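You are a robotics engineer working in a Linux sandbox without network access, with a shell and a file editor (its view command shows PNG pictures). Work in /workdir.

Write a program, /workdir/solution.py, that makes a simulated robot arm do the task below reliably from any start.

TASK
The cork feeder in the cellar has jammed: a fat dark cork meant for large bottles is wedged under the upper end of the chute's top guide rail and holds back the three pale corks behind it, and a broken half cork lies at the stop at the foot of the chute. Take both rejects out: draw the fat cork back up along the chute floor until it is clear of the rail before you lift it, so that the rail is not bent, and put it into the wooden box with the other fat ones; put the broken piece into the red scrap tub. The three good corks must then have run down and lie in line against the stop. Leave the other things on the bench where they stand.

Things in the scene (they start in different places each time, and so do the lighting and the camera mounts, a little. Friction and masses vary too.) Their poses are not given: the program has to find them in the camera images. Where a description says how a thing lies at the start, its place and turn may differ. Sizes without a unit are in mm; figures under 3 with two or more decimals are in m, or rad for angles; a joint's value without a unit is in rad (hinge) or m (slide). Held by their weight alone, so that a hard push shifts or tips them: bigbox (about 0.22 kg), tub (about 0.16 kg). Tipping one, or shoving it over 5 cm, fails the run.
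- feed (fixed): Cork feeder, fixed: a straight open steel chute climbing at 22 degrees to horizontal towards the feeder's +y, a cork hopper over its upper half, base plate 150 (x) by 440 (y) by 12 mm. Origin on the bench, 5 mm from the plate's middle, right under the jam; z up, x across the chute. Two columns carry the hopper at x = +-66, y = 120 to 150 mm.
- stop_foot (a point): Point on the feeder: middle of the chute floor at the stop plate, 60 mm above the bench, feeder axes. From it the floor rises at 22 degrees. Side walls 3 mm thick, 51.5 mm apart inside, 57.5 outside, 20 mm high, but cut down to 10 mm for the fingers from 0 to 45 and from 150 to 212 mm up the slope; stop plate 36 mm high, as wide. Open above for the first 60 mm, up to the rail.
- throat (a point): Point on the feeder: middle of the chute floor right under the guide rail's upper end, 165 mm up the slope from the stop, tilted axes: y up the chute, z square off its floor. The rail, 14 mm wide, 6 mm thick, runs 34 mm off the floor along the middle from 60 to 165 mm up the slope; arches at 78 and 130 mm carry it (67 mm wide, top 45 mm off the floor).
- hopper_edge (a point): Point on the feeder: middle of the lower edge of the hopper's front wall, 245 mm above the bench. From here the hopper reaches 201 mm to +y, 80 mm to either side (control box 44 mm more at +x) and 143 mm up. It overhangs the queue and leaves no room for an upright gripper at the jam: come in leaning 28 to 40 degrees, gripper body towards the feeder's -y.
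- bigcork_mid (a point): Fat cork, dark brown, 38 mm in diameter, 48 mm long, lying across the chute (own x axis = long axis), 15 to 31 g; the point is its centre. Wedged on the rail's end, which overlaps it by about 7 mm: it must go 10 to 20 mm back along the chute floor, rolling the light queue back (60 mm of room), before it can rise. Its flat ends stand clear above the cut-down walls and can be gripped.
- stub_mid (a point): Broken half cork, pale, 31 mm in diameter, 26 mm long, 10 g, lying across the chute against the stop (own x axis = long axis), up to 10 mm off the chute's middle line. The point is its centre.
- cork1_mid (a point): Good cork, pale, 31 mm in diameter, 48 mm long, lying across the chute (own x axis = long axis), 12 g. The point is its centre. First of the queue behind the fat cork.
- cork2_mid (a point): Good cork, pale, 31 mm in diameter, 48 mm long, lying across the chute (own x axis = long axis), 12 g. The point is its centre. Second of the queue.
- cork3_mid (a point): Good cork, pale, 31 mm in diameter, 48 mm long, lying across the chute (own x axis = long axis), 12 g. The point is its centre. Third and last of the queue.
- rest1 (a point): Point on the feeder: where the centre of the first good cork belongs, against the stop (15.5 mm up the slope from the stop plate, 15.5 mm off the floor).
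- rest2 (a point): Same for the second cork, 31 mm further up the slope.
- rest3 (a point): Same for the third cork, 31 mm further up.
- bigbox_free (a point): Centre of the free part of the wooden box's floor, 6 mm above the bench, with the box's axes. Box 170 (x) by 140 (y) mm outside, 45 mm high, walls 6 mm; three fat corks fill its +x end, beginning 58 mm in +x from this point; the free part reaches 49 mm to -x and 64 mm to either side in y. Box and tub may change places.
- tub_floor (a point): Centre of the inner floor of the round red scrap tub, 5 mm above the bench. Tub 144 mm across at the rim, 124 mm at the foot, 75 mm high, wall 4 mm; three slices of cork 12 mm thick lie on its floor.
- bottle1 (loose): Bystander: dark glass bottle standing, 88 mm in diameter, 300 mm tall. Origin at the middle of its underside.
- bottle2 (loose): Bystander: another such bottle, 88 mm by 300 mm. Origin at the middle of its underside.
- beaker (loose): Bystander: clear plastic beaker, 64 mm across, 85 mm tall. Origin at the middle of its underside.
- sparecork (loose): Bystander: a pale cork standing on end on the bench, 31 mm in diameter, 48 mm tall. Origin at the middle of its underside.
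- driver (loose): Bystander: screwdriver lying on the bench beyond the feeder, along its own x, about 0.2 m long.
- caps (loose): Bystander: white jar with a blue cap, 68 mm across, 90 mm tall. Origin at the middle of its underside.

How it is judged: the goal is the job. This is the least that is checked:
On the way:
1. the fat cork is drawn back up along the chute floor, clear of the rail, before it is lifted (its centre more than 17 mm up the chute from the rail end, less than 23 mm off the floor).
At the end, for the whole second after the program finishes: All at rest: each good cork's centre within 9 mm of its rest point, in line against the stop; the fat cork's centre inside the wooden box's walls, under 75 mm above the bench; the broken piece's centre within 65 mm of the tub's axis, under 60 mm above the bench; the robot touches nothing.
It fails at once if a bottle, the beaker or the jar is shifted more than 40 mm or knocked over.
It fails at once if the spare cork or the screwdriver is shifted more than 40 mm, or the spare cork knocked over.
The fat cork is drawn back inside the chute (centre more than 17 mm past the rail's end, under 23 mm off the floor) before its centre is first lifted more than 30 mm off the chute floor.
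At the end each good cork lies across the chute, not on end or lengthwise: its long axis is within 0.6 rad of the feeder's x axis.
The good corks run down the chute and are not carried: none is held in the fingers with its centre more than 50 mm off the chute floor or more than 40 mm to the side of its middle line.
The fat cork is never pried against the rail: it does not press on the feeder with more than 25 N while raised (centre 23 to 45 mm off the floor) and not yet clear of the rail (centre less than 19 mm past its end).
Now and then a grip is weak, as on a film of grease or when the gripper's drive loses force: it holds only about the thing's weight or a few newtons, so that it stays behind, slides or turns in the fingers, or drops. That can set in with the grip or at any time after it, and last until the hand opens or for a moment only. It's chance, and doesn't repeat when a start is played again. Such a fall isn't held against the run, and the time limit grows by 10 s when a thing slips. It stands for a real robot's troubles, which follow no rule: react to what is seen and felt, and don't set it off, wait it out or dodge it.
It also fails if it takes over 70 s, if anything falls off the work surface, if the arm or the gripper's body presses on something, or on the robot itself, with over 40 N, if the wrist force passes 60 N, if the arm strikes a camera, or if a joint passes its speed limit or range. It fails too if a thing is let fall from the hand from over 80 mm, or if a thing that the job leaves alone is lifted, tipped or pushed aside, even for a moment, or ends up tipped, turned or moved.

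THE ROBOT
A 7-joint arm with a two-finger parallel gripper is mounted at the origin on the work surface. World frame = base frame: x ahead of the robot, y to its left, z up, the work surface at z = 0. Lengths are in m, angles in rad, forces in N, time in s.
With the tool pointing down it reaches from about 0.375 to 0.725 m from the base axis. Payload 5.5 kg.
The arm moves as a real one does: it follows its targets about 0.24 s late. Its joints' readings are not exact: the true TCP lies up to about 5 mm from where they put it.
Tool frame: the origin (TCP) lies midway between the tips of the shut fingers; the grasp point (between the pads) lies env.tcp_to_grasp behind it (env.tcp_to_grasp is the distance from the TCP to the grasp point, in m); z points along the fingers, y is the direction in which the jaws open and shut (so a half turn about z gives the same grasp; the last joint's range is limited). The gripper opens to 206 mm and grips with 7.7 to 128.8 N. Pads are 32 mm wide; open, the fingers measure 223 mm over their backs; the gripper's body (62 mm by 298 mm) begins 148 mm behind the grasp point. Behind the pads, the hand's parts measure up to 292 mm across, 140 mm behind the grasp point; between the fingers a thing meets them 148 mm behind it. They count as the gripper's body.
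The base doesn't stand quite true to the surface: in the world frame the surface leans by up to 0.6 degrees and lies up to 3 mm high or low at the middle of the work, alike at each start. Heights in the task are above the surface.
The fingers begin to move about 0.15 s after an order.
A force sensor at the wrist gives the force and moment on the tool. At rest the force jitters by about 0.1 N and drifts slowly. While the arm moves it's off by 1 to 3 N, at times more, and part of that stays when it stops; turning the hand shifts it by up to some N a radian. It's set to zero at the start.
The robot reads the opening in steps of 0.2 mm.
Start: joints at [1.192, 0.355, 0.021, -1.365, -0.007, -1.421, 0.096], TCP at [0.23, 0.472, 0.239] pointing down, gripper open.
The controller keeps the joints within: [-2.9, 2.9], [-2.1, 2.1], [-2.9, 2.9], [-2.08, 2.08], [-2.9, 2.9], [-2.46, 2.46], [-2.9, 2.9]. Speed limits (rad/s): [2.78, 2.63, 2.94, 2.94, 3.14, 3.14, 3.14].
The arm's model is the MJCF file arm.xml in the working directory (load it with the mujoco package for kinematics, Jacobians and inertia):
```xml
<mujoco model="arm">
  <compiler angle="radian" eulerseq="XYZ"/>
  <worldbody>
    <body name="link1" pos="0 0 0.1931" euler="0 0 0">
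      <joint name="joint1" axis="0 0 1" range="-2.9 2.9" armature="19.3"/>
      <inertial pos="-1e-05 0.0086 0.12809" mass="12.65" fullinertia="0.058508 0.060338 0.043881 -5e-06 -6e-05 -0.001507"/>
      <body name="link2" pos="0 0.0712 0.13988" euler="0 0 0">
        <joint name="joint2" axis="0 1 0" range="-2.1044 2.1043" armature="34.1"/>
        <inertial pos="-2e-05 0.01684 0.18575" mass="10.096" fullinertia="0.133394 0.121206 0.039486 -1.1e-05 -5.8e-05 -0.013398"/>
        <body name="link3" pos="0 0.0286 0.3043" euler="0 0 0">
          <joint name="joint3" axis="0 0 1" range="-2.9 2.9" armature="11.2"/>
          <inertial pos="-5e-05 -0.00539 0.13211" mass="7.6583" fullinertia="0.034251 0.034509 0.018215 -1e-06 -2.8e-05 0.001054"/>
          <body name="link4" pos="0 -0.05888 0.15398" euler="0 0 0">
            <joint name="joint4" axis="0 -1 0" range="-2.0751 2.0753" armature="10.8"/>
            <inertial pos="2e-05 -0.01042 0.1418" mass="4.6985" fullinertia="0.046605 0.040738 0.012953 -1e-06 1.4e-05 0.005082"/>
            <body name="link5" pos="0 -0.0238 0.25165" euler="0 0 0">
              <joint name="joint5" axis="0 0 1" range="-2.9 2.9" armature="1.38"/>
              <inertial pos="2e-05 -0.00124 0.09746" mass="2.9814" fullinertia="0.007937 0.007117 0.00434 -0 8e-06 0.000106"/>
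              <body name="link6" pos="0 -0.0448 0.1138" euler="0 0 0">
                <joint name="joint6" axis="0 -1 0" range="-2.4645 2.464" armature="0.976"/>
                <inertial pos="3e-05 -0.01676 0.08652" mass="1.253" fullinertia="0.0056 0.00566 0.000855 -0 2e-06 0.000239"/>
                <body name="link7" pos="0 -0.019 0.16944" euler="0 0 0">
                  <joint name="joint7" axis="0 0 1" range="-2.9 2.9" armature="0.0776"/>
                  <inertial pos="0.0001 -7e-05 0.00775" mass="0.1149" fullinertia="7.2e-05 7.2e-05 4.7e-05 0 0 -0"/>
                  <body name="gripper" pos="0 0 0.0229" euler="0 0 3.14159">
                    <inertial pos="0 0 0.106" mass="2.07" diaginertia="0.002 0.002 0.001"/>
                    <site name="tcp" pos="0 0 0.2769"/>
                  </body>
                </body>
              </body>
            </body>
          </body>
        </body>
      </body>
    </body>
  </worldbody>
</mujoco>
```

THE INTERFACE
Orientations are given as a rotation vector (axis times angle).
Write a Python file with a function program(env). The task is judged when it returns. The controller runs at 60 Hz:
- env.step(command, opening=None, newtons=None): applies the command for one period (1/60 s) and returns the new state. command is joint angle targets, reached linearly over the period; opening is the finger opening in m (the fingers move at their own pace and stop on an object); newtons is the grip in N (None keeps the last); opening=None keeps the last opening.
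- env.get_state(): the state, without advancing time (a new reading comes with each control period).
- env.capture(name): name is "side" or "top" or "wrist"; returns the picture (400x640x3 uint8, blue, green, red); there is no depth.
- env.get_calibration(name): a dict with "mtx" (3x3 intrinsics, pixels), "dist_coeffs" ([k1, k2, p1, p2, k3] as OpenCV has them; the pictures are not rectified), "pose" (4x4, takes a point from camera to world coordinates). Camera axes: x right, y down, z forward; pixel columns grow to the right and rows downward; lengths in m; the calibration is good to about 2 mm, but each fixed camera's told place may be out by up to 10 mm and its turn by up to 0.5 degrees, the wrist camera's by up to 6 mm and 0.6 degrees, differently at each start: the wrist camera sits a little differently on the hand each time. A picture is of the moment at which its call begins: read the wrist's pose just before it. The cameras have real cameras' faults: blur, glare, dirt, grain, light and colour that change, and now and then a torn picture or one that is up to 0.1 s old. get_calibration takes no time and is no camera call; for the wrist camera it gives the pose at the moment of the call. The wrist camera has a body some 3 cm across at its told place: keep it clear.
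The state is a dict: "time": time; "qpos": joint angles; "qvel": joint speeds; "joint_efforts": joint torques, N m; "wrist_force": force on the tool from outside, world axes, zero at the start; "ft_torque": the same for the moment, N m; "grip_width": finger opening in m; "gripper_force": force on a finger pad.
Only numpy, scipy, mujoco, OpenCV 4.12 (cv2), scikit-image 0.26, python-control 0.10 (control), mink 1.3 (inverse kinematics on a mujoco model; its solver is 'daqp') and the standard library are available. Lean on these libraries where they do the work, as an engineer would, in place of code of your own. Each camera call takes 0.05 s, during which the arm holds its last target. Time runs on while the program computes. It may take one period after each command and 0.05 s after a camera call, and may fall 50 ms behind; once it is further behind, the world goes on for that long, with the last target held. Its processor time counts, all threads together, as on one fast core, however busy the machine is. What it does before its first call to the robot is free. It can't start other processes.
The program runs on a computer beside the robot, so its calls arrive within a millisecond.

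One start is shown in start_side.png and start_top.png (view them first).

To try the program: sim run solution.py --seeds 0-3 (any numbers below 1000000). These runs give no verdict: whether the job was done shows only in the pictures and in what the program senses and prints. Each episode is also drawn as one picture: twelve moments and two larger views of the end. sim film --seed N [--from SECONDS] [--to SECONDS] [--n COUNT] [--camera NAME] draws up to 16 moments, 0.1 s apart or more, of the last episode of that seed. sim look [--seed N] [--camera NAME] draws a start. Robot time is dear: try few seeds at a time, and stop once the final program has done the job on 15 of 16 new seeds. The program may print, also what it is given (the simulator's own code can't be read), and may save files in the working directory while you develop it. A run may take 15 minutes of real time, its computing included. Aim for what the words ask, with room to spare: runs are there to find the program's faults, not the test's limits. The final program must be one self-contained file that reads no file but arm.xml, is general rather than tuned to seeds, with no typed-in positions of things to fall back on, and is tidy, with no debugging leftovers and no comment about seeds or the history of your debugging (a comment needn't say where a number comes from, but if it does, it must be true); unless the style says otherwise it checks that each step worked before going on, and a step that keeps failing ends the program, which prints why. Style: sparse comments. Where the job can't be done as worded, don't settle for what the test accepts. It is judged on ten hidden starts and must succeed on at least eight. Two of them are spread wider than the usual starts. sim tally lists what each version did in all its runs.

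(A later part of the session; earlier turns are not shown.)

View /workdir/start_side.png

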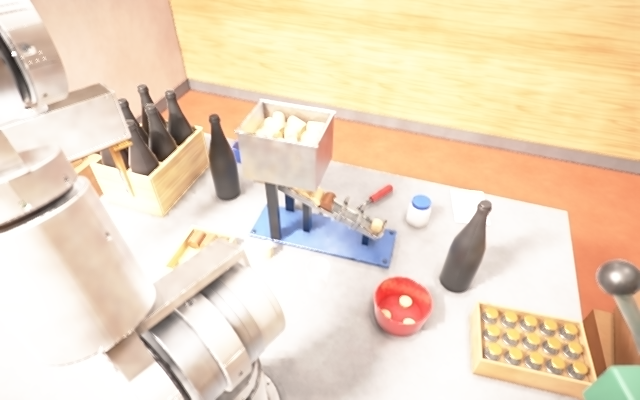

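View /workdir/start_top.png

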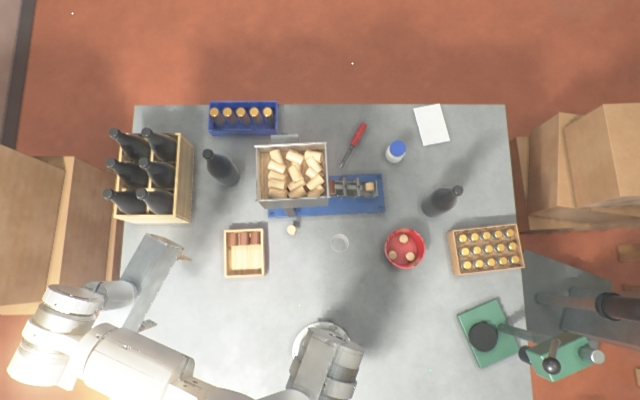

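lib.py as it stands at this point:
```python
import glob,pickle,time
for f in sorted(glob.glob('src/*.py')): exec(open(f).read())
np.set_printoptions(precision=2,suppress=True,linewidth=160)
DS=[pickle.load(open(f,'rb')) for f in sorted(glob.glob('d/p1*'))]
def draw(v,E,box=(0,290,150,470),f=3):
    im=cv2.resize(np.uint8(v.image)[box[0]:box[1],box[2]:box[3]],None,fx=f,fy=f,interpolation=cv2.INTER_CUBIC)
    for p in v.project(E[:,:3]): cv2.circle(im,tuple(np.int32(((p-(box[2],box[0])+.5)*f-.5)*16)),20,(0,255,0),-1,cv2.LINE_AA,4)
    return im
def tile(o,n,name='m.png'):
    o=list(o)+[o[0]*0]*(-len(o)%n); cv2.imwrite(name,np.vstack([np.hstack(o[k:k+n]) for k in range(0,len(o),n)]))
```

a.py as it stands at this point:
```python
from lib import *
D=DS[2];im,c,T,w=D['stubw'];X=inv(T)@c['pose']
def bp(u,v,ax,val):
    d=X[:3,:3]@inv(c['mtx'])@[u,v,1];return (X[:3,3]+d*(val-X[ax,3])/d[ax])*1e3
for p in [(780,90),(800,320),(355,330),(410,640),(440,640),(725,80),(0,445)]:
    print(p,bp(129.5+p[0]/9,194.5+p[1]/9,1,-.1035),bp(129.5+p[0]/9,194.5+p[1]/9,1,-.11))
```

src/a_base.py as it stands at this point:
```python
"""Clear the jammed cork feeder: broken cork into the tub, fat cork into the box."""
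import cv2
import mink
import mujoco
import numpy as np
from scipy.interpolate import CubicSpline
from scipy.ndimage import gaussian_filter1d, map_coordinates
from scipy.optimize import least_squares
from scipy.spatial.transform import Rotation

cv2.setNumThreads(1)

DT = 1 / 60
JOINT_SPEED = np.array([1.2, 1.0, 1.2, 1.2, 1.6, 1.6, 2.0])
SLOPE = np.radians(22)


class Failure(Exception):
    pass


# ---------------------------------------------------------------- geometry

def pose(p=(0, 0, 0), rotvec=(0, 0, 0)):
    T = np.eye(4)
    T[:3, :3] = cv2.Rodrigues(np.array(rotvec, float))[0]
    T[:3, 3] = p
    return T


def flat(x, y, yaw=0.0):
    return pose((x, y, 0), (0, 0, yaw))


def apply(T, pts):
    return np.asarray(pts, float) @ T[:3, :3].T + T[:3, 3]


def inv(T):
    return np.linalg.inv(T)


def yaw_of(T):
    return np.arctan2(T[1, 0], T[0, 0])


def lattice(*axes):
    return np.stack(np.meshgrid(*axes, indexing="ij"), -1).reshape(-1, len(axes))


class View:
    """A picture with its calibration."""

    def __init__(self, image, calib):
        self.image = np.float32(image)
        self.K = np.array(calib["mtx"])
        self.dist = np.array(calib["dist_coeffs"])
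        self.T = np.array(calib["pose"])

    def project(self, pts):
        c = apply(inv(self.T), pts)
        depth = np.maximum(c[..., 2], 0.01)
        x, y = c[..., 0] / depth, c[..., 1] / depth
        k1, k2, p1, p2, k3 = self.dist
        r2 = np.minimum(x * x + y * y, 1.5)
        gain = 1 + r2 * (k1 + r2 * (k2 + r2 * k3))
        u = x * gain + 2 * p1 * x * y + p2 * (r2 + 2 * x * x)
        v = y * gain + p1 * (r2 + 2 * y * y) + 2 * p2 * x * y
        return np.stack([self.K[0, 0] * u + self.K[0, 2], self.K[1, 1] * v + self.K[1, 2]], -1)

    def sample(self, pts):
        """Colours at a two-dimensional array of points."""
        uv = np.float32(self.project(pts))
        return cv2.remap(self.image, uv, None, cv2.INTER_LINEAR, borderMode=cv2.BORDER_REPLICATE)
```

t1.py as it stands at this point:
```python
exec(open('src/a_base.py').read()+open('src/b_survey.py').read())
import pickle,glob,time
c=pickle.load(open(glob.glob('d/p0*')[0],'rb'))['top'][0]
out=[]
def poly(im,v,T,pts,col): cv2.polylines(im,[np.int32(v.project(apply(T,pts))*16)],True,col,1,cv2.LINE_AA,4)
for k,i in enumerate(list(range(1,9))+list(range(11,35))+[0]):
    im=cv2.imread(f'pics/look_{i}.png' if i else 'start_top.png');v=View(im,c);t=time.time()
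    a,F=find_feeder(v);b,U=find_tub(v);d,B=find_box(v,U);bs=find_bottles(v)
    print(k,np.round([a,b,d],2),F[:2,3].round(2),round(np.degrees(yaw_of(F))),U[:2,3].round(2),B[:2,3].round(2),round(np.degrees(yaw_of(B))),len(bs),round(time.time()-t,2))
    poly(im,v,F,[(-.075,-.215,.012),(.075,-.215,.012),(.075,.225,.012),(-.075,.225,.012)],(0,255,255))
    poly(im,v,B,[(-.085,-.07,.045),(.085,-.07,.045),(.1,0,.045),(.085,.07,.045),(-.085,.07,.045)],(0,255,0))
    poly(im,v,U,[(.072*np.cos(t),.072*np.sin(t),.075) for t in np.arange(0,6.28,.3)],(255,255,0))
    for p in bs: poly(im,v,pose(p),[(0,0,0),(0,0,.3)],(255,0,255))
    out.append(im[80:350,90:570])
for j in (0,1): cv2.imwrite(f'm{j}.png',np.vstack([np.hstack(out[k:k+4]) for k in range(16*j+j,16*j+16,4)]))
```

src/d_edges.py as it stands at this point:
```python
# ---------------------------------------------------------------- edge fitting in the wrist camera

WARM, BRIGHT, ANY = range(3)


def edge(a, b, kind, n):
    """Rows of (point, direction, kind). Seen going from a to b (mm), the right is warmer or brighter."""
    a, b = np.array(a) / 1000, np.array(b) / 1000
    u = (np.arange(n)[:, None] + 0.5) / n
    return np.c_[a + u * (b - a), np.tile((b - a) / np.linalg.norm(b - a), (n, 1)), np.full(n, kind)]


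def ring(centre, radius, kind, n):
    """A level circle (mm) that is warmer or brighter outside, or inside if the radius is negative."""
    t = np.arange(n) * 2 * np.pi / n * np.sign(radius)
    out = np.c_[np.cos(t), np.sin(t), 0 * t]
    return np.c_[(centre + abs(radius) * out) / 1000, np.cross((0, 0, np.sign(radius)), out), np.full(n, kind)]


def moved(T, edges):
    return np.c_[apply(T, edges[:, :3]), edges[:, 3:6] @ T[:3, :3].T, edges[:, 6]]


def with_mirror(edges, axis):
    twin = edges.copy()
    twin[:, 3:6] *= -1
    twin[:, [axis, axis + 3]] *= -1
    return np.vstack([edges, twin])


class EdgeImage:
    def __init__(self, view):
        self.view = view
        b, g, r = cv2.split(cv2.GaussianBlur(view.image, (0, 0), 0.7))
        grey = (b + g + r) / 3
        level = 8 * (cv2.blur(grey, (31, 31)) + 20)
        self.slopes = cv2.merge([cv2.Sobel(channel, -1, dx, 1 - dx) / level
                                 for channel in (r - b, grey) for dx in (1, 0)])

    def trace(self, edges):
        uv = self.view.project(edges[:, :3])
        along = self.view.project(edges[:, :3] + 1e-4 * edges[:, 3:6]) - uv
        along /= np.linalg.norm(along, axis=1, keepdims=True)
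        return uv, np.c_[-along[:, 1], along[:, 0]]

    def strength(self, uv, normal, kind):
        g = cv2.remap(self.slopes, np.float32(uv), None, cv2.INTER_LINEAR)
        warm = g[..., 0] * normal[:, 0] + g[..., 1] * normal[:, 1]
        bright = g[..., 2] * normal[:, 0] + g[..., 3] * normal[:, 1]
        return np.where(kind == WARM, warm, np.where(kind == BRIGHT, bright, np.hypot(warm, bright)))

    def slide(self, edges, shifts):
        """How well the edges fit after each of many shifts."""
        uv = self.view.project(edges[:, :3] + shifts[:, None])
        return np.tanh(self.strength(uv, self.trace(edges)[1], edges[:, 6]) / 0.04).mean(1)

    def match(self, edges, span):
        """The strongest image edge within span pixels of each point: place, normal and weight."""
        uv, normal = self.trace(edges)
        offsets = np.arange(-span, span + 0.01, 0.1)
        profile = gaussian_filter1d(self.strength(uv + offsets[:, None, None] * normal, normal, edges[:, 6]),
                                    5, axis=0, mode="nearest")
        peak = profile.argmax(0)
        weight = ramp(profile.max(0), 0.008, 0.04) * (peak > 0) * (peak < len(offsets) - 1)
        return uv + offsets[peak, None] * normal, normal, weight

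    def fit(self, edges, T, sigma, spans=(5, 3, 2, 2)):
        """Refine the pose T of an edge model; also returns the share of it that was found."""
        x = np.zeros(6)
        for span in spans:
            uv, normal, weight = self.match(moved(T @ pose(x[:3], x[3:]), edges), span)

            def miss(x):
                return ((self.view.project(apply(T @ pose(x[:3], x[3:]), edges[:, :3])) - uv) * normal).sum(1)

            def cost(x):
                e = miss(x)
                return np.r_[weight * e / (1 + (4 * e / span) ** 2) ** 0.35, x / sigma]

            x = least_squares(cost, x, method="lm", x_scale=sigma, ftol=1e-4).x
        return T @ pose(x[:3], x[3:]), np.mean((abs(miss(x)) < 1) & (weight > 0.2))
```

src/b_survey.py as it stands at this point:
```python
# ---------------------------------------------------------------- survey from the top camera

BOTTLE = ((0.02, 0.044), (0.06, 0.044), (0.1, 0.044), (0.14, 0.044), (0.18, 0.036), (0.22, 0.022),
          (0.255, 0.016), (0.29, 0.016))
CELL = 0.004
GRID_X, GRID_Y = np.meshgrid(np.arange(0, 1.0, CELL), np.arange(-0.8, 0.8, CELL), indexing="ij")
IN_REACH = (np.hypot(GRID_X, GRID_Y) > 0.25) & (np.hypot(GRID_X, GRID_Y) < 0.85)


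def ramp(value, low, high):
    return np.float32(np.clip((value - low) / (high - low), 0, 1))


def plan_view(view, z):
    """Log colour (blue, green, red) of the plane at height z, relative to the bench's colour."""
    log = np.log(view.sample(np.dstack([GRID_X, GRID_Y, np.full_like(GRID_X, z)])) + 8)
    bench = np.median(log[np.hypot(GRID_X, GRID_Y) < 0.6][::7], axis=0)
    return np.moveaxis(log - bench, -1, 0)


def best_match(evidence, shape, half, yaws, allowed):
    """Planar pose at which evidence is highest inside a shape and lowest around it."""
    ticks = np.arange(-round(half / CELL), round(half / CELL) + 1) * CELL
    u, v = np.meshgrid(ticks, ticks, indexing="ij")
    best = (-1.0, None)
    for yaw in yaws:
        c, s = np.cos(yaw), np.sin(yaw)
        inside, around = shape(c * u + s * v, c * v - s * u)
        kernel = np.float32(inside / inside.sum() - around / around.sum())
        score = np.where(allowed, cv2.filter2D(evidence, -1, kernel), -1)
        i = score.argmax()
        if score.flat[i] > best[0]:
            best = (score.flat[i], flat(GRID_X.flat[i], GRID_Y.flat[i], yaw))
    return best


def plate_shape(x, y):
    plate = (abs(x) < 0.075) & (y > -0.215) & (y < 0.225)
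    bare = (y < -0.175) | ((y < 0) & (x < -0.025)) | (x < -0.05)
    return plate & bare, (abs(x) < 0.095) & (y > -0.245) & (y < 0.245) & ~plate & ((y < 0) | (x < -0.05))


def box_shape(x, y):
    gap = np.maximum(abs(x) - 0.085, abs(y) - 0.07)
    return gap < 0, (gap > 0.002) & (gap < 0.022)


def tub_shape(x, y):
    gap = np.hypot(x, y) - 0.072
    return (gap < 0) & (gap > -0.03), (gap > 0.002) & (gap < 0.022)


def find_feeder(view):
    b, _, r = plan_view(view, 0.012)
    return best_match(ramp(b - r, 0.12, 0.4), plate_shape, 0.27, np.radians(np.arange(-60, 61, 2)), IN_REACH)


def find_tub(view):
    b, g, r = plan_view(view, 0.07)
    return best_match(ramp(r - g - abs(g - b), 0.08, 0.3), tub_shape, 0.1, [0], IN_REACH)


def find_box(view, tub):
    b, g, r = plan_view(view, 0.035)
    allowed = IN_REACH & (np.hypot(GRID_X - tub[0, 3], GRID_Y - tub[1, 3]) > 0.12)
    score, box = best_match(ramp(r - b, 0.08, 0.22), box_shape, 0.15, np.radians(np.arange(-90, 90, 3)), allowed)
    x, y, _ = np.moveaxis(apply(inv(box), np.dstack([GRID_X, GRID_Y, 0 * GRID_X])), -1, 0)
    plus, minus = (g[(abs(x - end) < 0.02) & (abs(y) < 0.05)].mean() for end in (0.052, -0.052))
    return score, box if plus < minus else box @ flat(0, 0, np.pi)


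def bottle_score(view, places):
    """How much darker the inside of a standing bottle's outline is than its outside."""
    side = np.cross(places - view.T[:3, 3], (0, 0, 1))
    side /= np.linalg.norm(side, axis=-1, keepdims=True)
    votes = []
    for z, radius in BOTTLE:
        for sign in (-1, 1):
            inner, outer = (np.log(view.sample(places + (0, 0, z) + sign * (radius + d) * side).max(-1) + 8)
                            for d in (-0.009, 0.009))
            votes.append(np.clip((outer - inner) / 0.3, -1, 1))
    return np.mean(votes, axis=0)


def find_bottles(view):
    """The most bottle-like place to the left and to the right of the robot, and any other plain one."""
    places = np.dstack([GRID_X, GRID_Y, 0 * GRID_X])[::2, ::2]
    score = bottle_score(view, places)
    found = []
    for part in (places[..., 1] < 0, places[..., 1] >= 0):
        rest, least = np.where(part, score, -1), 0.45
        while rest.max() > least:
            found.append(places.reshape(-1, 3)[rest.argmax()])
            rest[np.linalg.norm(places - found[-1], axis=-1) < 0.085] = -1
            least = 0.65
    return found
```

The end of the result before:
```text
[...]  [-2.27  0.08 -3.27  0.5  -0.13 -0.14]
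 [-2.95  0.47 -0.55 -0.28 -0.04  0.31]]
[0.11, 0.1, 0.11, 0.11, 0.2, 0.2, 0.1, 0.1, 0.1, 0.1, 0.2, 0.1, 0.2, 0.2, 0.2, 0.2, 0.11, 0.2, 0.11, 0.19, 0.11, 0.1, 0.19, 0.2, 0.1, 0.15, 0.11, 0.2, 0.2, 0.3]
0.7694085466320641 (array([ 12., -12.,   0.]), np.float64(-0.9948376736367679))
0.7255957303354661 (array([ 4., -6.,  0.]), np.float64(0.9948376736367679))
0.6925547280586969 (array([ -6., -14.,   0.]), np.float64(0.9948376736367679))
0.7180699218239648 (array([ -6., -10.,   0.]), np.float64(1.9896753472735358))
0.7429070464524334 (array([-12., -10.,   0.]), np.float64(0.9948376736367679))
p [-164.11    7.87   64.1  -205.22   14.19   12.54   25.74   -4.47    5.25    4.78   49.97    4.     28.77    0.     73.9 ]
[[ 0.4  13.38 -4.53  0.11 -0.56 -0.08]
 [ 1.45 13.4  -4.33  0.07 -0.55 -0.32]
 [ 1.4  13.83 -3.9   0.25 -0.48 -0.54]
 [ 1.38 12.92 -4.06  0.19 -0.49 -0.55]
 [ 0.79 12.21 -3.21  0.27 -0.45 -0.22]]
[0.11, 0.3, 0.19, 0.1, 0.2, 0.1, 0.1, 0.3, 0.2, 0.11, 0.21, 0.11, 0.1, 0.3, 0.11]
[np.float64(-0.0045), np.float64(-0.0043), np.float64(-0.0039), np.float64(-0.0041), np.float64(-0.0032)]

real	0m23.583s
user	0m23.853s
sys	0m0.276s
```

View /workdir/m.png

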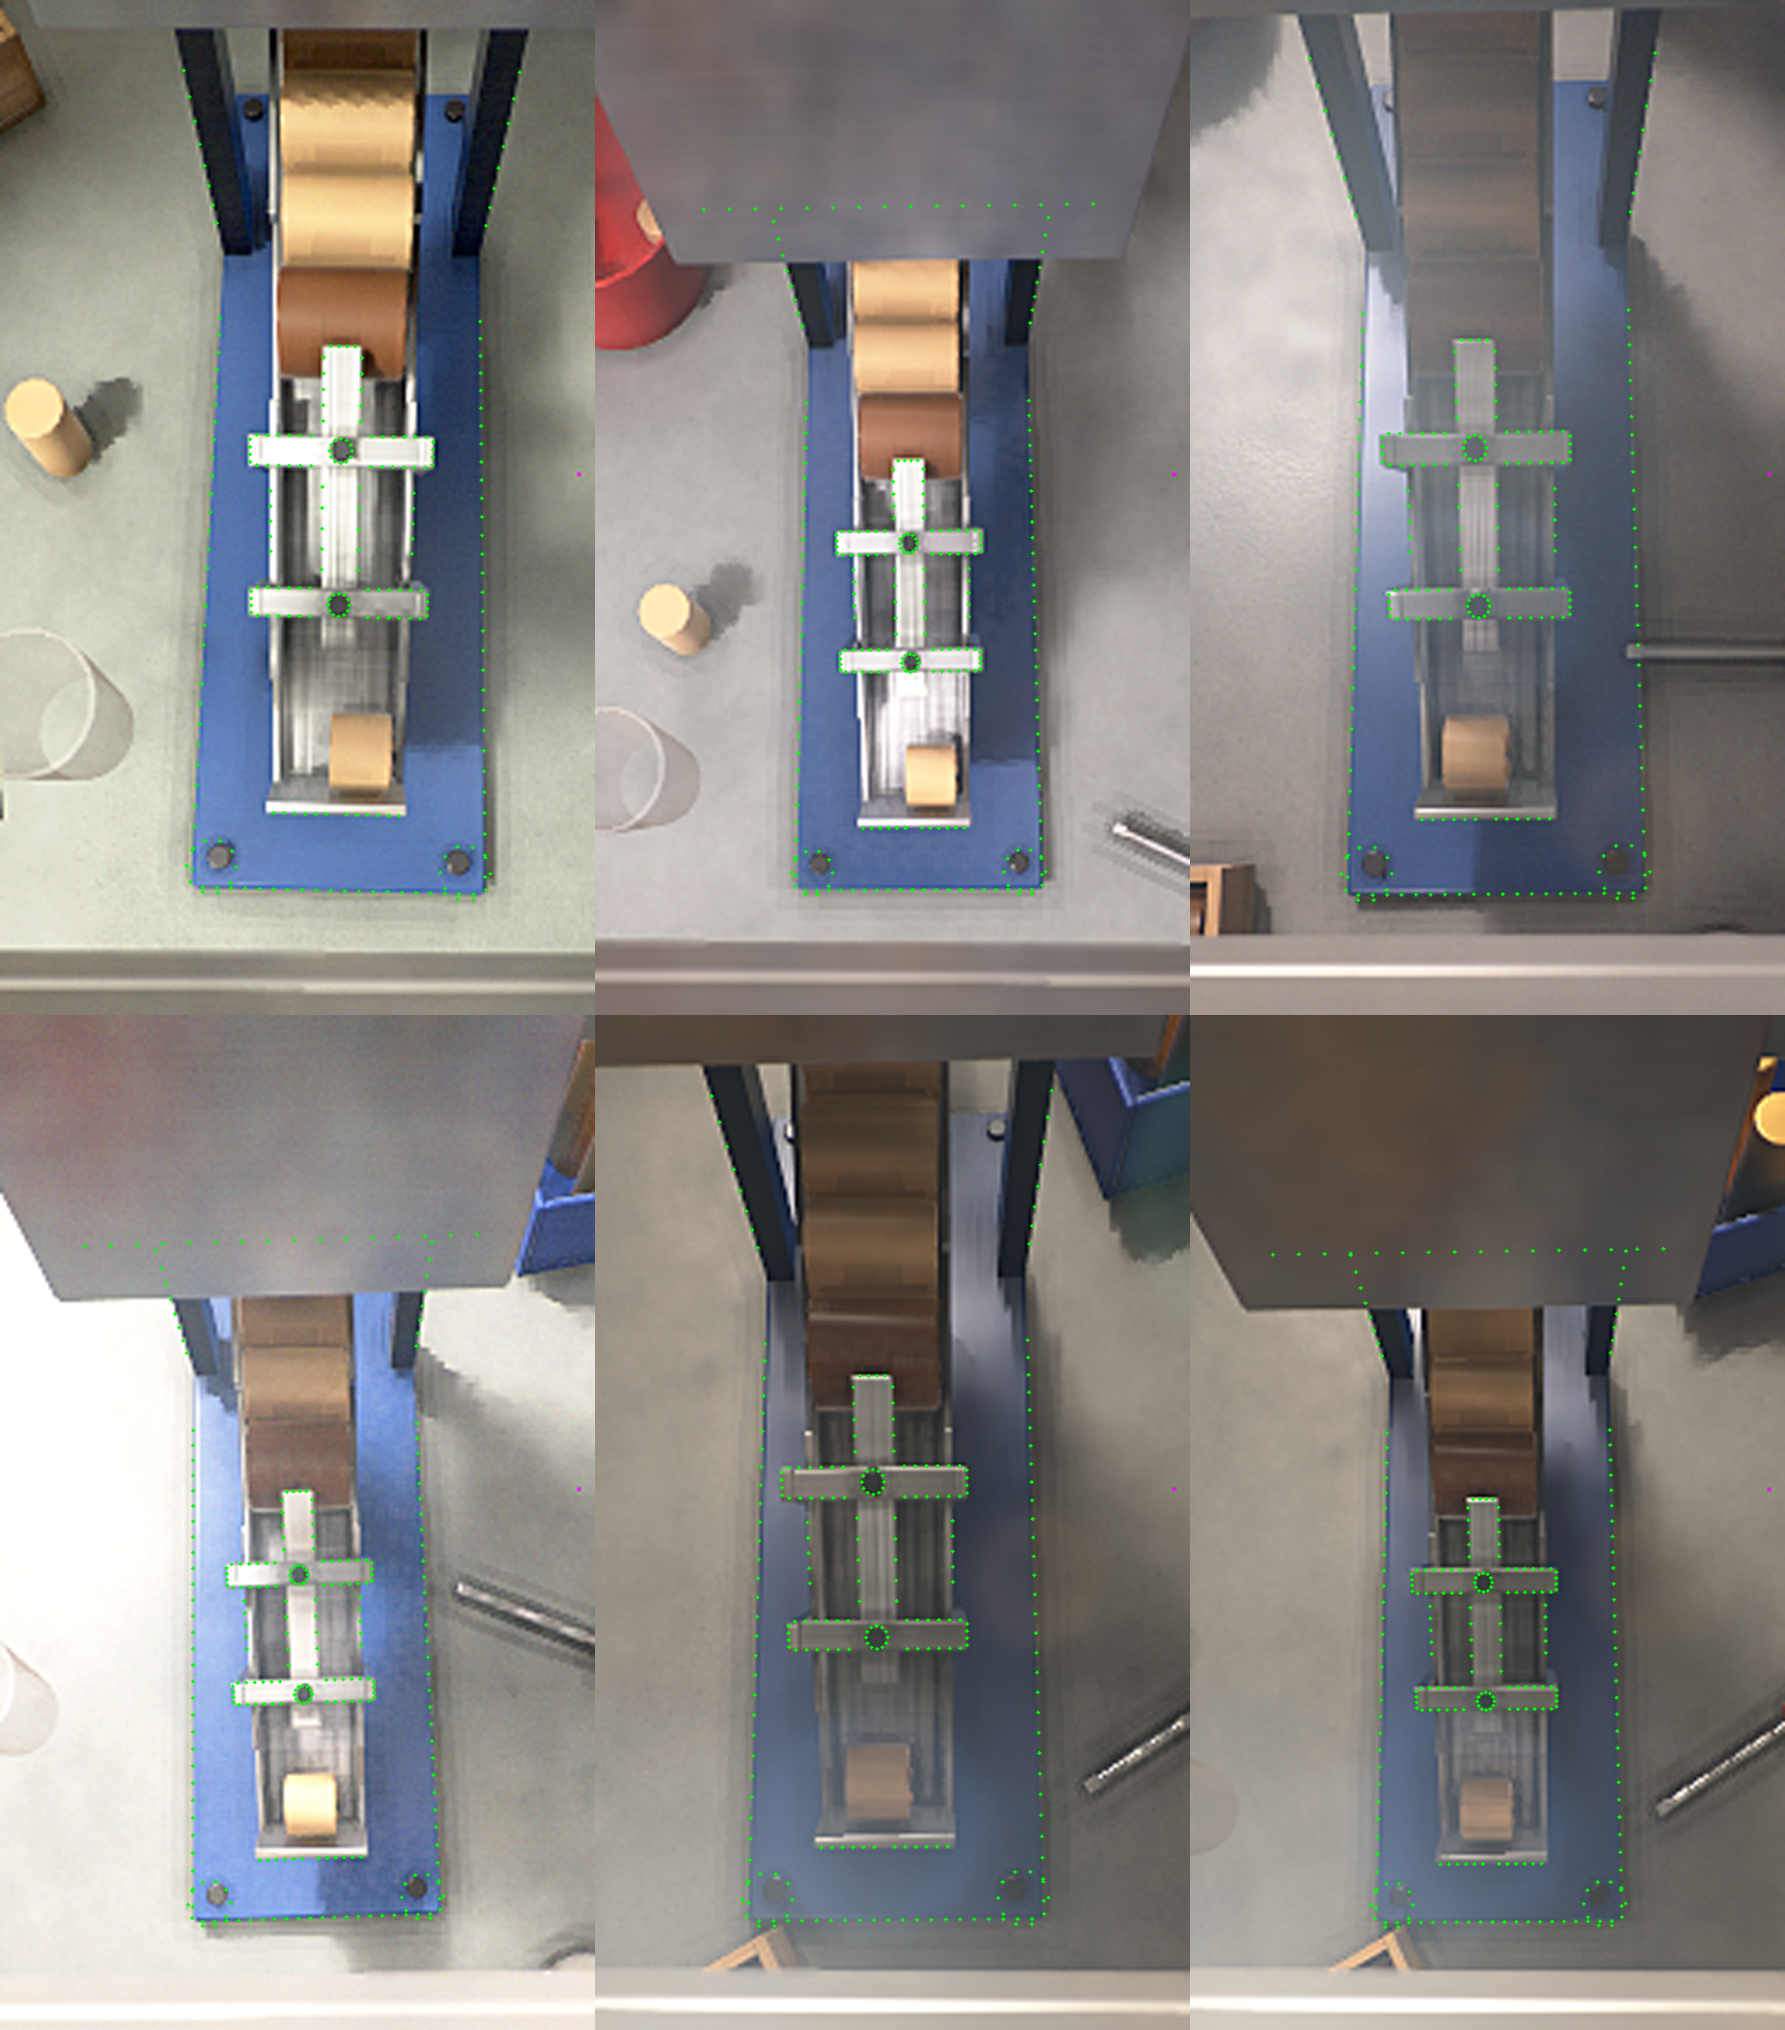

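```bash
cd /workdir; cat > src/e_models.py <<'E'
# ---------------------------------------------------------------- the hand, the feeder and the corks as seen

@dataclass(frozen=True)
class Cork:
    name: str
    radius: float
    length: float
    grip: float = 0.0


STUB = Cork("broken cork", 0.0155, 0.026, 16)
FAT = Cork("fat cork", 0.019, 0.048, 22)
GOOD = Cork("good cork", 0.0155, 0.048)

# Chute frame: origin on the floor at the stop, x across, y up the slope, z off the floor.
CHUTE = pose((0, -0.164, 0.06), (SLOPE, 0, 0))
RAIL_END = 0.165
JAM = RAIL_END + 0.012
HOPPER_EDGE = (0, 0.01, 0.245)
ACROSS, UPRIGHT = np.array([1.0, 0, 0]), np.array([0, 0, 1.0])
ALL_AXES = [np.array([np.cos(a), np.sin(a), 0]) for a in np.radians(np.arange(0, 180, 15))] + [UPRIGHT]


def hand_edges(width):
    finger = np.vstack([
        edge((15.4, 8.5, -4), (15.4, 13.4, -115), WARM, 24),
        edge((14.9, 2.7, -80), (14.8, 2.7, -6), WARM, 16),
        edge((-8, 2.5, -82.8), (13, 2.5, -82.8), WARM, 10),
        edge((-12, 0.2, 0), (12, 0.2, 0), ANY, 10),
        edge((-14.8, 0.6, -6), (-14.9, 0.6, -60), ANY, 10),
        edge((28.4, 15, -148.3), (28.4, 45, -148.3), WARM, 6)])
    finger[:, 1] += width / 2
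    return np.vstack([with_mirror(finger, 1), edge((32.6, -90, -168.8), (32.6, 110, -168.8), ANY, 24)])


def plate_edges():
    return with_mirror(np.vstack([edge((75, -212, 9), (75, 90, 9), WARM, 30),
                                  edge((0, -215, 12), (72, -215, 12), WARM, 10)]), 0)


def feeder_edges():
    half = [edge((28, -4.5, 36), (2, -4.5, 36), WARM, 6), edge((0, 165, 40), (6, 165, 40), BRIGHT, 3),
            edge((7, 86, 40), (7, 122, 40), ANY, 5), edge((7, 138, 40), (7, 164, 40), ANY, 5),
            edge((28.75, 120, 20), (28.75, 92, 20), WARM, 5)]
    bolts = []
    for y in (78, 130):
        half += [edge((33.5, y + 5, 45), (33.5, y - 5, 45), WARM, 4),
                 edge((9, y + 5, 45), (33, y + 5, 45), ANY, 6), edge((9, y - 5, 45), (33, y - 5, 45), ANY, 6)]
        bolts.append(moved(CHUTE, ring((0, y, 50), 4, BRIGHT, 12)))
    column = edge((74, 120, 30), (74, 120, 130), BRIGHT, 8)
    return np.vstack([with_mirror(np.vstack([moved(CHUTE, np.vstack(half)), column]), 0), plate_edges(), *bolts])


def fit_hand(view, tcp, width):
    """The pose, in the tool frame, at which the wrist camera sees the hand: the error of its mount."""
    image, edges = EdgeImage(view), hand_edges(width)
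    ticks = np.arange(-0.0075, 0.008, 0.0015)
    shifts = lattice(ticks, ticks, ticks[1::2]) @ tcp[:3, :3].T
    rough = pose(shifts[image.slide(moved(tcp, edges), shifts).argmax()]) @ tcp
    seen, share = image.fit(edges, rough, np.array([0.004] * 3 + [0.008] * 3))
    return inv(tcp) @ seen, share


def fit_feeder(view, feeder, tcp, rough):
    image, edges = EdgeImage(view), feeder_edges()
    rows = view.project(apply(feeder, edges[:, :3]))[:, 1]
    hopper_row, hand_row = view.project([apply(feeder, HOPPER_EDGE), apply(tcp, (0.033, 0, -0.169))])[:, 1]
    edges = edges[(rows > max(hopper_row, 0) + 4) & (rows < hand_row - 5)]
    if not rough:
        return image.fit(edges, feeder, np.array([0.002] * 3 + [0.003] * 3), (4, 2, 2))
    ticks = np.arange(-0.035, 0.036, 0.0025)
    shifts = lattice(ticks, ticks, [0])
    turned = [feeder @ flat(0, 0, yaw) for yaw in np.radians(np.arange(-4.5, 4.6, 1.5))]
    scores = np.array([image.slide(moved(T, edges), shifts) for T in turned])
    i, j = np.unravel_index(scores.argmax(), scores.shape)
    return image.fit(edges, pose(shifts[j]) @ turned[i], np.array([0.01] * 3 + [0.01, 0.01, 0.03]))


def outline(view, cork, centre, axis, n=28):
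    """Edge model of a cork's silhouette."""
    t = np.linspace(0, 2 * np.pi, 24, endpoint=False)
    rim = cork.radius * np.c_[np.cos(t), np.sin(t)] @ null_space([axis]).T
    pts = centre + np.vstack([rim + axis * cork.length / 2, rim - axis * cork.length / 2])
    uv = view.project(pts)
    hull = cv2.convexHull(np.float32(uv), returnPoints=False).ravel()
    hull = np.r_[hull, hull[0]]
    run = np.r_[0, np.cumsum(np.linalg.norm(np.diff(uv[hull], axis=0), axis=1))]
    part, i = np.modf(np.interp((np.arange(n) + 0.5) / n * run[-1], run, np.arange(len(run))))
    start, side = pts[hull][i.astype(int)], np.diff(pts[hull], axis=0)[i.astype(int)]
    return np.c_[start + part[:, None] * side, side / np.linalg.norm(side, axis=1, keepdims=True), np.full(n, WARM)]


def redness(view, centres):
    """About 0.4 on pale cork, 0.7 on dark cork and 1 on the tub."""
    patch = lattice(*[(-0.006, 0, 0.006)] * 2, [0])
    grey = np.median(view.image[::10, ::10].reshape(-1, 3), axis=0) + 1
    b, g, r = (view.sample(centres[:, None] + patch).mean(1) / grey).T
    return (r - g) / np.maximum(r - b, 0.02)


def find_cork(image, cork, frame, supports, axes):
    """Best (score, centre, axis), in the given frame, of a cork resting on one of the support points."""
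    best = (-1.0, None, None)
    for axis in axes:
        centres = supports + (0, 0, cork.length / 2 if axis[2] else cork.radius)
        world = apply(frame, centres)
        middle = world.mean(0)
        score = image.slide(outline(image.view, cork, middle, frame[:3, :3] @ axis), world - middle, 0.07)
        if cork is FAT:
            score = score * ramp(redness(image.view, world), 0.45, 0.55)
        if score.max() > best[0]:
            best = (score.max(), centres[score.argmax()], axis)
    return best


def around(x, y, z, reach_x, reach_y, step=0.002):
    return lattice(np.arange(x - reach_x, x + reach_x + 1e-6, step), np.arange(y - reach_y, y + reach_y + 1e-6, step), [z])


def held_cork_place(view, chute):
    """How far up the chute the fat cork between the fingers lies, from the edge of its downhill side."""
    front = edge((19, -19, 19), (-19, -19, 19), WARM, 24)
    places = np.arange(JAM - 0.004, JAM + 0.028, 0.0005)
    score = EdgeImage(view).slide(moved(chute @ pose((0, JAM, 0)), front), np.outer(places - JAM, chute[:3, 1]), 0.2)
    return places[score.argmax()]


E
python - <<'E'
import re
s=open('src/a_base.py').read()
s=s.replace('import cv2','from dataclasses import dataclass\n\nimport cv2').replace('from scipy.ndimage import gaussian_filter1d, map_coordinates','from scipy.linalg import null_space\nfrom scipy.ndimage import gaussian_filter1d')
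open('src/a_base.py','w').write(s)
s=open('src/d_edges.py').read()
s=s.replace('def slide(self, edges, shifts):','def slide(self, edges, shifts, contrast=0.04):').replace('edges[:, 6]) / 0.04).mean','edges[:, 6]) / contrast).mean')
s=s.replace(', or inside if the radius is negative','').replace(' * np.sign(radius)','').replace('abs(radius)','radius').replace('np.sign(radius)','1')
open('src/d_edges.py','w').write(s)
s=open('src/b_survey.py').read()
s=s[:s.index('def bottle_score')]+'''def bottle_score(view, places):
    """How well a dark, colourless shape with a standing bottle's outline fits at each place."""
    side = np.cross(places - view.T[:3, 3], (0, 0, 1))
    side /= np.linalg.norm(side, axis=-1, keepdims=True)
    grey = np.median(np.log(view.sample(places) + 8).reshape(-1, 3), axis=0)
    votes = []
    for z, radius in BOTTLE:
        for sign in (-1, 1):
            inner, outer = (np.log(view.sample(places + (0, 0, z) + sign * (radius + d) * side) + 8) - grey
                            for d in (-0.009, 0.009))
            glassy = ramp(-np.ptp(inner, axis=-1), -0.4, -0.2) * ramp(-inner.max(-1), 0, 0.4)
            votes.append(np.minimum(np.clip((outer.max(-1) - inner.max(-1)) / 0.35, -1, 1), glassy))
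    return np.mean(votes, axis=0)


def find_bottles(views):
    """The likeliest place of a bottle on each side of the robot, and any other that all views agree on."""
    places = np.dstack([GRID_X, GRID_Y, 0 * GRID_X])[::2, ::2]
    scores = [bottle_score(view, places) for view in views]
    score = np.mean([(s + cv2.dilate(s, np.ones((5, 5)))) / 2 for s in scores], axis=0)
    found = []
    for half in (places[..., 1] < 0, places[..., 1] >= 0):
        rest, least = np.where(half, score, -1), 0.4
        while rest.max() > least:
            found.append(places.reshape(-1, 3)[rest.argmax()])
            rest[np.linalg.norm(places - found[-1], axis=-1) < 0.085] = -1
            least = 0.7
    return found


'''
open('src/b_survey.py','w').write(s)
E
cat > a.py <<'E'
from lib import *
o=[];o2=[]
f6=lambda T:np.r_[T[:3,3]*1e3,np.degrees(Rotation.from_matrix(T[:3,:3]).as_rotvec())]
for D in DS:
    print();H=[]
    vs=[View(*D[k][:2]) for k in('top','side')];t=time.time();bs=find_bottles(vs);print(bs,time.time()-t,[[bottle_score(v,b[None,None]).round(2).item() for v in vs] for b in bs])
    o2+=[draw(v,np.vstack([b+np.outer(np.linspace(0,.3,12),(0,0,1)) for b in bs]),(50,350,100,580),1) for v in vs]
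    for k in('start','stubw','stubm'):
        im,c,T,w=D[k];t=time.time();h,s=fit_hand(View(im,c),T,w);H.append(h);print(k,f6(h),round(s,2),round(time.time()-t,2))
    h=between(H[0],H[2],.5);F=D['F']
    for k in('stubm','stubw','far','fatm'):
        im,c,T,w=D[k];v=View(im,c);v.T=T@inv(h)@inv(T)@v.T;t=time.time()
        G,s=fit_feeder(v,F,T,k=='stubm');print(k,f6(G@CHUTE@pose((0,.1,.015))@pose(rotvec=(-SLOPE,0,0))),round(s,2),round(time.time()-t,2))
        if k=='stubm':
            F=G;C=F@CHUTE;e=EdgeImage(v);E=[]
            Ft,s=EdgeImage(vs[0]).fit(plate_edges(),D['F'],np.array([.02,.02,1e-4,1e-4,1e-4,.05]),(3,2,2));print('top',f6(inv(F)@Ft),f6(inv(F)@D['F']),s)
            for ck,y in((STUB,.02),(FAT,JAM),(GOOD,JAM+.034)):
                t=time.time();r=find_cork(e,ck,C,around(0,y,0,.012,.016),ALL_AXES);print(ck.name,round(r[0],2),r[1]*1e3,r[2],redness(v,apply(C,[r[1]])),round(time.time()-t,2));E.append(outline(v,ck,apply(C,r[1]),C[:3,:3]@r[2]))
            o.append(draw(v,np.vstack(E+[moved(F,edge((-80,10,245),(80,10,245),0,20))]),(0,250,230,380),2.5))
        if k=='fatm':print(held_cork_place(v,G@CHUTE))
tile(o,5);tile(o2,4,'m0.png')
E
python a.py
```

View /workdir/m.png

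View /workdir/m0.png

```text

[array([ 0.59, -0.46,  0.  ]), array([0.67, 0.36, 0.  ])] 0.2113175392150879 [[0.25, 0.0], [0.019999999552965164, 0.10000000149011612]]
start [-3.72  1.77  0.79 -0.43 -0.19  0.13] 0.87 0.02
stubw [-3.79  1.71  1.13 -0.43 -0.16  0.12] 0.93 0.03
stubm [-3.77  1.68  1.2  -0.38 -0.11  0.13] 0.86 0.02
stubm [530.39 -83.95 106.56  -0.07  -0.62 -19.1 ] 0.99 0.1
top [-16.96  -5.97   4.94  -0.03   0.62   0.29] [-15.61  -5.83   4.93  -0.03   0.62   1.1 ] 0.925
broken cork 0.93 [10.  16.  15.5] [1. 0. 0.] [0.42] 0.01
fat cork 0.64 [ -2. 175.  19.] [1. 0. 0.] [0.64] 0.01
good cork 0.54 [ 10.  225.   15.5] [0. 1. 0.] [0.41] 0.01
stubw [530.45 -83.96 106.65  -0.08  -0.64 -19.09] 0.99 0.01
far [531.29 -83.69 106.32  -0.08  -0.64 -19.07] 0.98 0.01
fatm [531.03 -83.42 106.72  -0.1   -0.64 -19.1 ] 0.98 0.01
0.17650000000000002

[array([ 0.53, -0.48,  0.  ]), array([0.73, 0.65, 0.  ])] 0.17707490921020508 [[0.009999999776482582, 0.03999999910593033], [-0.029999999329447746, -0.05999999865889549]]
start [-0.66 -2.48 -2.66 -0.26 -0.19  0.32] 0.86 0.02
stubw [-0.64 -2.36 -2.17 -0.14 -0.1   0.39] 0.87 0.02
stubm [-0.5  -2.52 -2.11 -0.19 -0.04  0.29] 0.88 0.02
stubm [587.26  38.39 106.84  -0.01  -0.54   2.63] 0.99 0.09
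top [-3.09 -7.89  4.58  0.02  0.54 -0.48] [-5.07 -6.99  4.6   0.02  0.54 -0.63] 0.925
broken cork 0.88 [ 8.  16.  15.5] [1. 0. 0.] [0.13] 0.01
fat cork 0.61 [  0. 189.  19.] [1. 0. 0.] [0.6] 0.01
good cork 0.55 [-12.  225.   15.5] [0. 1. 0.] [0.35] 0.01
stubw [587.33  38.41 107.    -0.03  -0.56   2.63] 0.98 0.01
far [587.83  38.76 106.86  -0.01  -0.58   2.64] 0.99 0.01
fatm [587.67  39.21 106.82  -0.03  -0.56   2.64] 0.95 0.01
0.17600000000000002

[array([ 0.6 , -0.46,  0.  ]), array([0.7 , 0.36, 0.  ])] 0.18892407417297363 [[0.10999999940395355, 0.029999999329447746], [0.07999999821186066, -0.05000000074505806]]
start [ 1.68  1.7  -3.17  0.04  0.21  0.1 ] 0.87 0.02
stubw [ 1.93  1.79 -3.14 -0.08  0.28  0.06] 0.94 0.02
stubm [ 1.93  1.68 -3.03 -0.01  0.31  0.08] 0.94 0.02
stubm [636.98 -73.33 106.96   0.25  -0.56   2.44] 0.97 0.1
top [ 6.09  0.71  4.02 -0.24  0.57 -0.55] [ 5.25 -0.22  4.04 -0.24  0.57 -0.44] 0.875
broken cork 0.87 [-4.  16.  15.5] [1. 0. 0.] [0.38] 0.01
fat cork 0.0 [-12. 161.  19.] [1. 0. 0.] [-6.29] 0.01
good cork 0.38 [ -2.  223.   15.5] [1. 0. 0.] [-3.14] 0.01
stubw [637.06 -73.32 107.24   0.26  -0.58   2.45] 0.97 0.01
far [637.81 -72.89 107.06   0.25  -0.59   2.46] 0.99 0.01
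fatm [637.73 -72.32 106.97   0.23  -0.6    2.41] 1.0 0.01
0.17600000000000002

[array([ 0.65, -0.46,  0.  ]), array([0.67, 0.37, 0.  ])] 0.1907188892364502 [[0.009999999776482582, 0.019999999552965164], [0.03999999910593033, -0.0]]
start [-2.32  0.07 -3.35  0.44 -0.17 -0.13] 0.94 0.02
stubw [-2.32  0.1  -3.27  0.35 -0.15 -0.17] 0.92 0.02
stubm [-2.18  0.04 -3.13  0.49 -0.09 -0.22] 0.93 0.02
stubm [628.58 -69.75 107.07   0.19  -0.42  -8.57] 0.96 0.1
top [ 2.29 -0.46  3.98 -0.23  0.4  -0.7 ] [ 3.51 -2.1   3.97 -0.23  0.4  -1.43] 0.875
broken cork 0.83 [ 0.  16.  15.5] [1. 0. 0.] [-1.93] 0.01
fat cork 0.51 [  0. 177.  19.] [1. 0. 0.] [0.63] 0.01
good cork 0.54 [  0.  211.   15.5] [1. 0. 0.] [0.39] 0.01
stubw [628.67 -69.78 107.34   0.19  -0.42  -8.55] 0.98 0.01
far [629.17 -69.37 107.11   0.17  -0.44  -8.55] 0.97 0.01
fatm [629.14 -68.86 106.88   0.17  -0.43  -8.58] 0.94 0.01
0.17600000000000002

[array([ 0.68, -0.4 ,  0.  ]), array([0.72, 0.35, 0.  ])] 0.19385766983032227 [[0.07000000029802322, 0.0], [-0.11999999731779099, 0.23000000417232513]]
start [-2.97  0.47 -0.47 -0.31 -0.04  0.26] 0.95 0.02
stubw [-2.95  0.49 -0.45 -0.24 -0.03  0.35] 0.93 0.02
stubm [-2.86  0.44 -0.39 -0.23  0.    0.29] 0.9 0.02
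stubm [624.45 -32.38 107.57   0.13  -0.44 -17.27] 0.99 0.09
top [ 7.03  2.    3.47 -0.2   0.42 -0.25] [ 7.86  1.21  3.47 -0.2   0.42 -0.73] 0.8875
broken cork 0.75 [-4.  16.  15.5] [1. 0. 0.] [0.12] 0.01
fat cork 0.49 [  0. 177.  19.] [1. 0. 0.] [0.7] 0.01
good cork 0.56 [  0.  225.   15.5] [1. 0. 0.] [0.39] 0.01
stubw [624.54 -32.38 107.81   0.14  -0.48 -17.28] 0.99 0.01
far [625.09 -31.87 107.98   0.12  -0.47 -17.26] 0.99 0.01
fatm [625.13 -31.67 107.83   0.1   -0.46 -17.28] 1.0 0.01
0.17500000000000002
```

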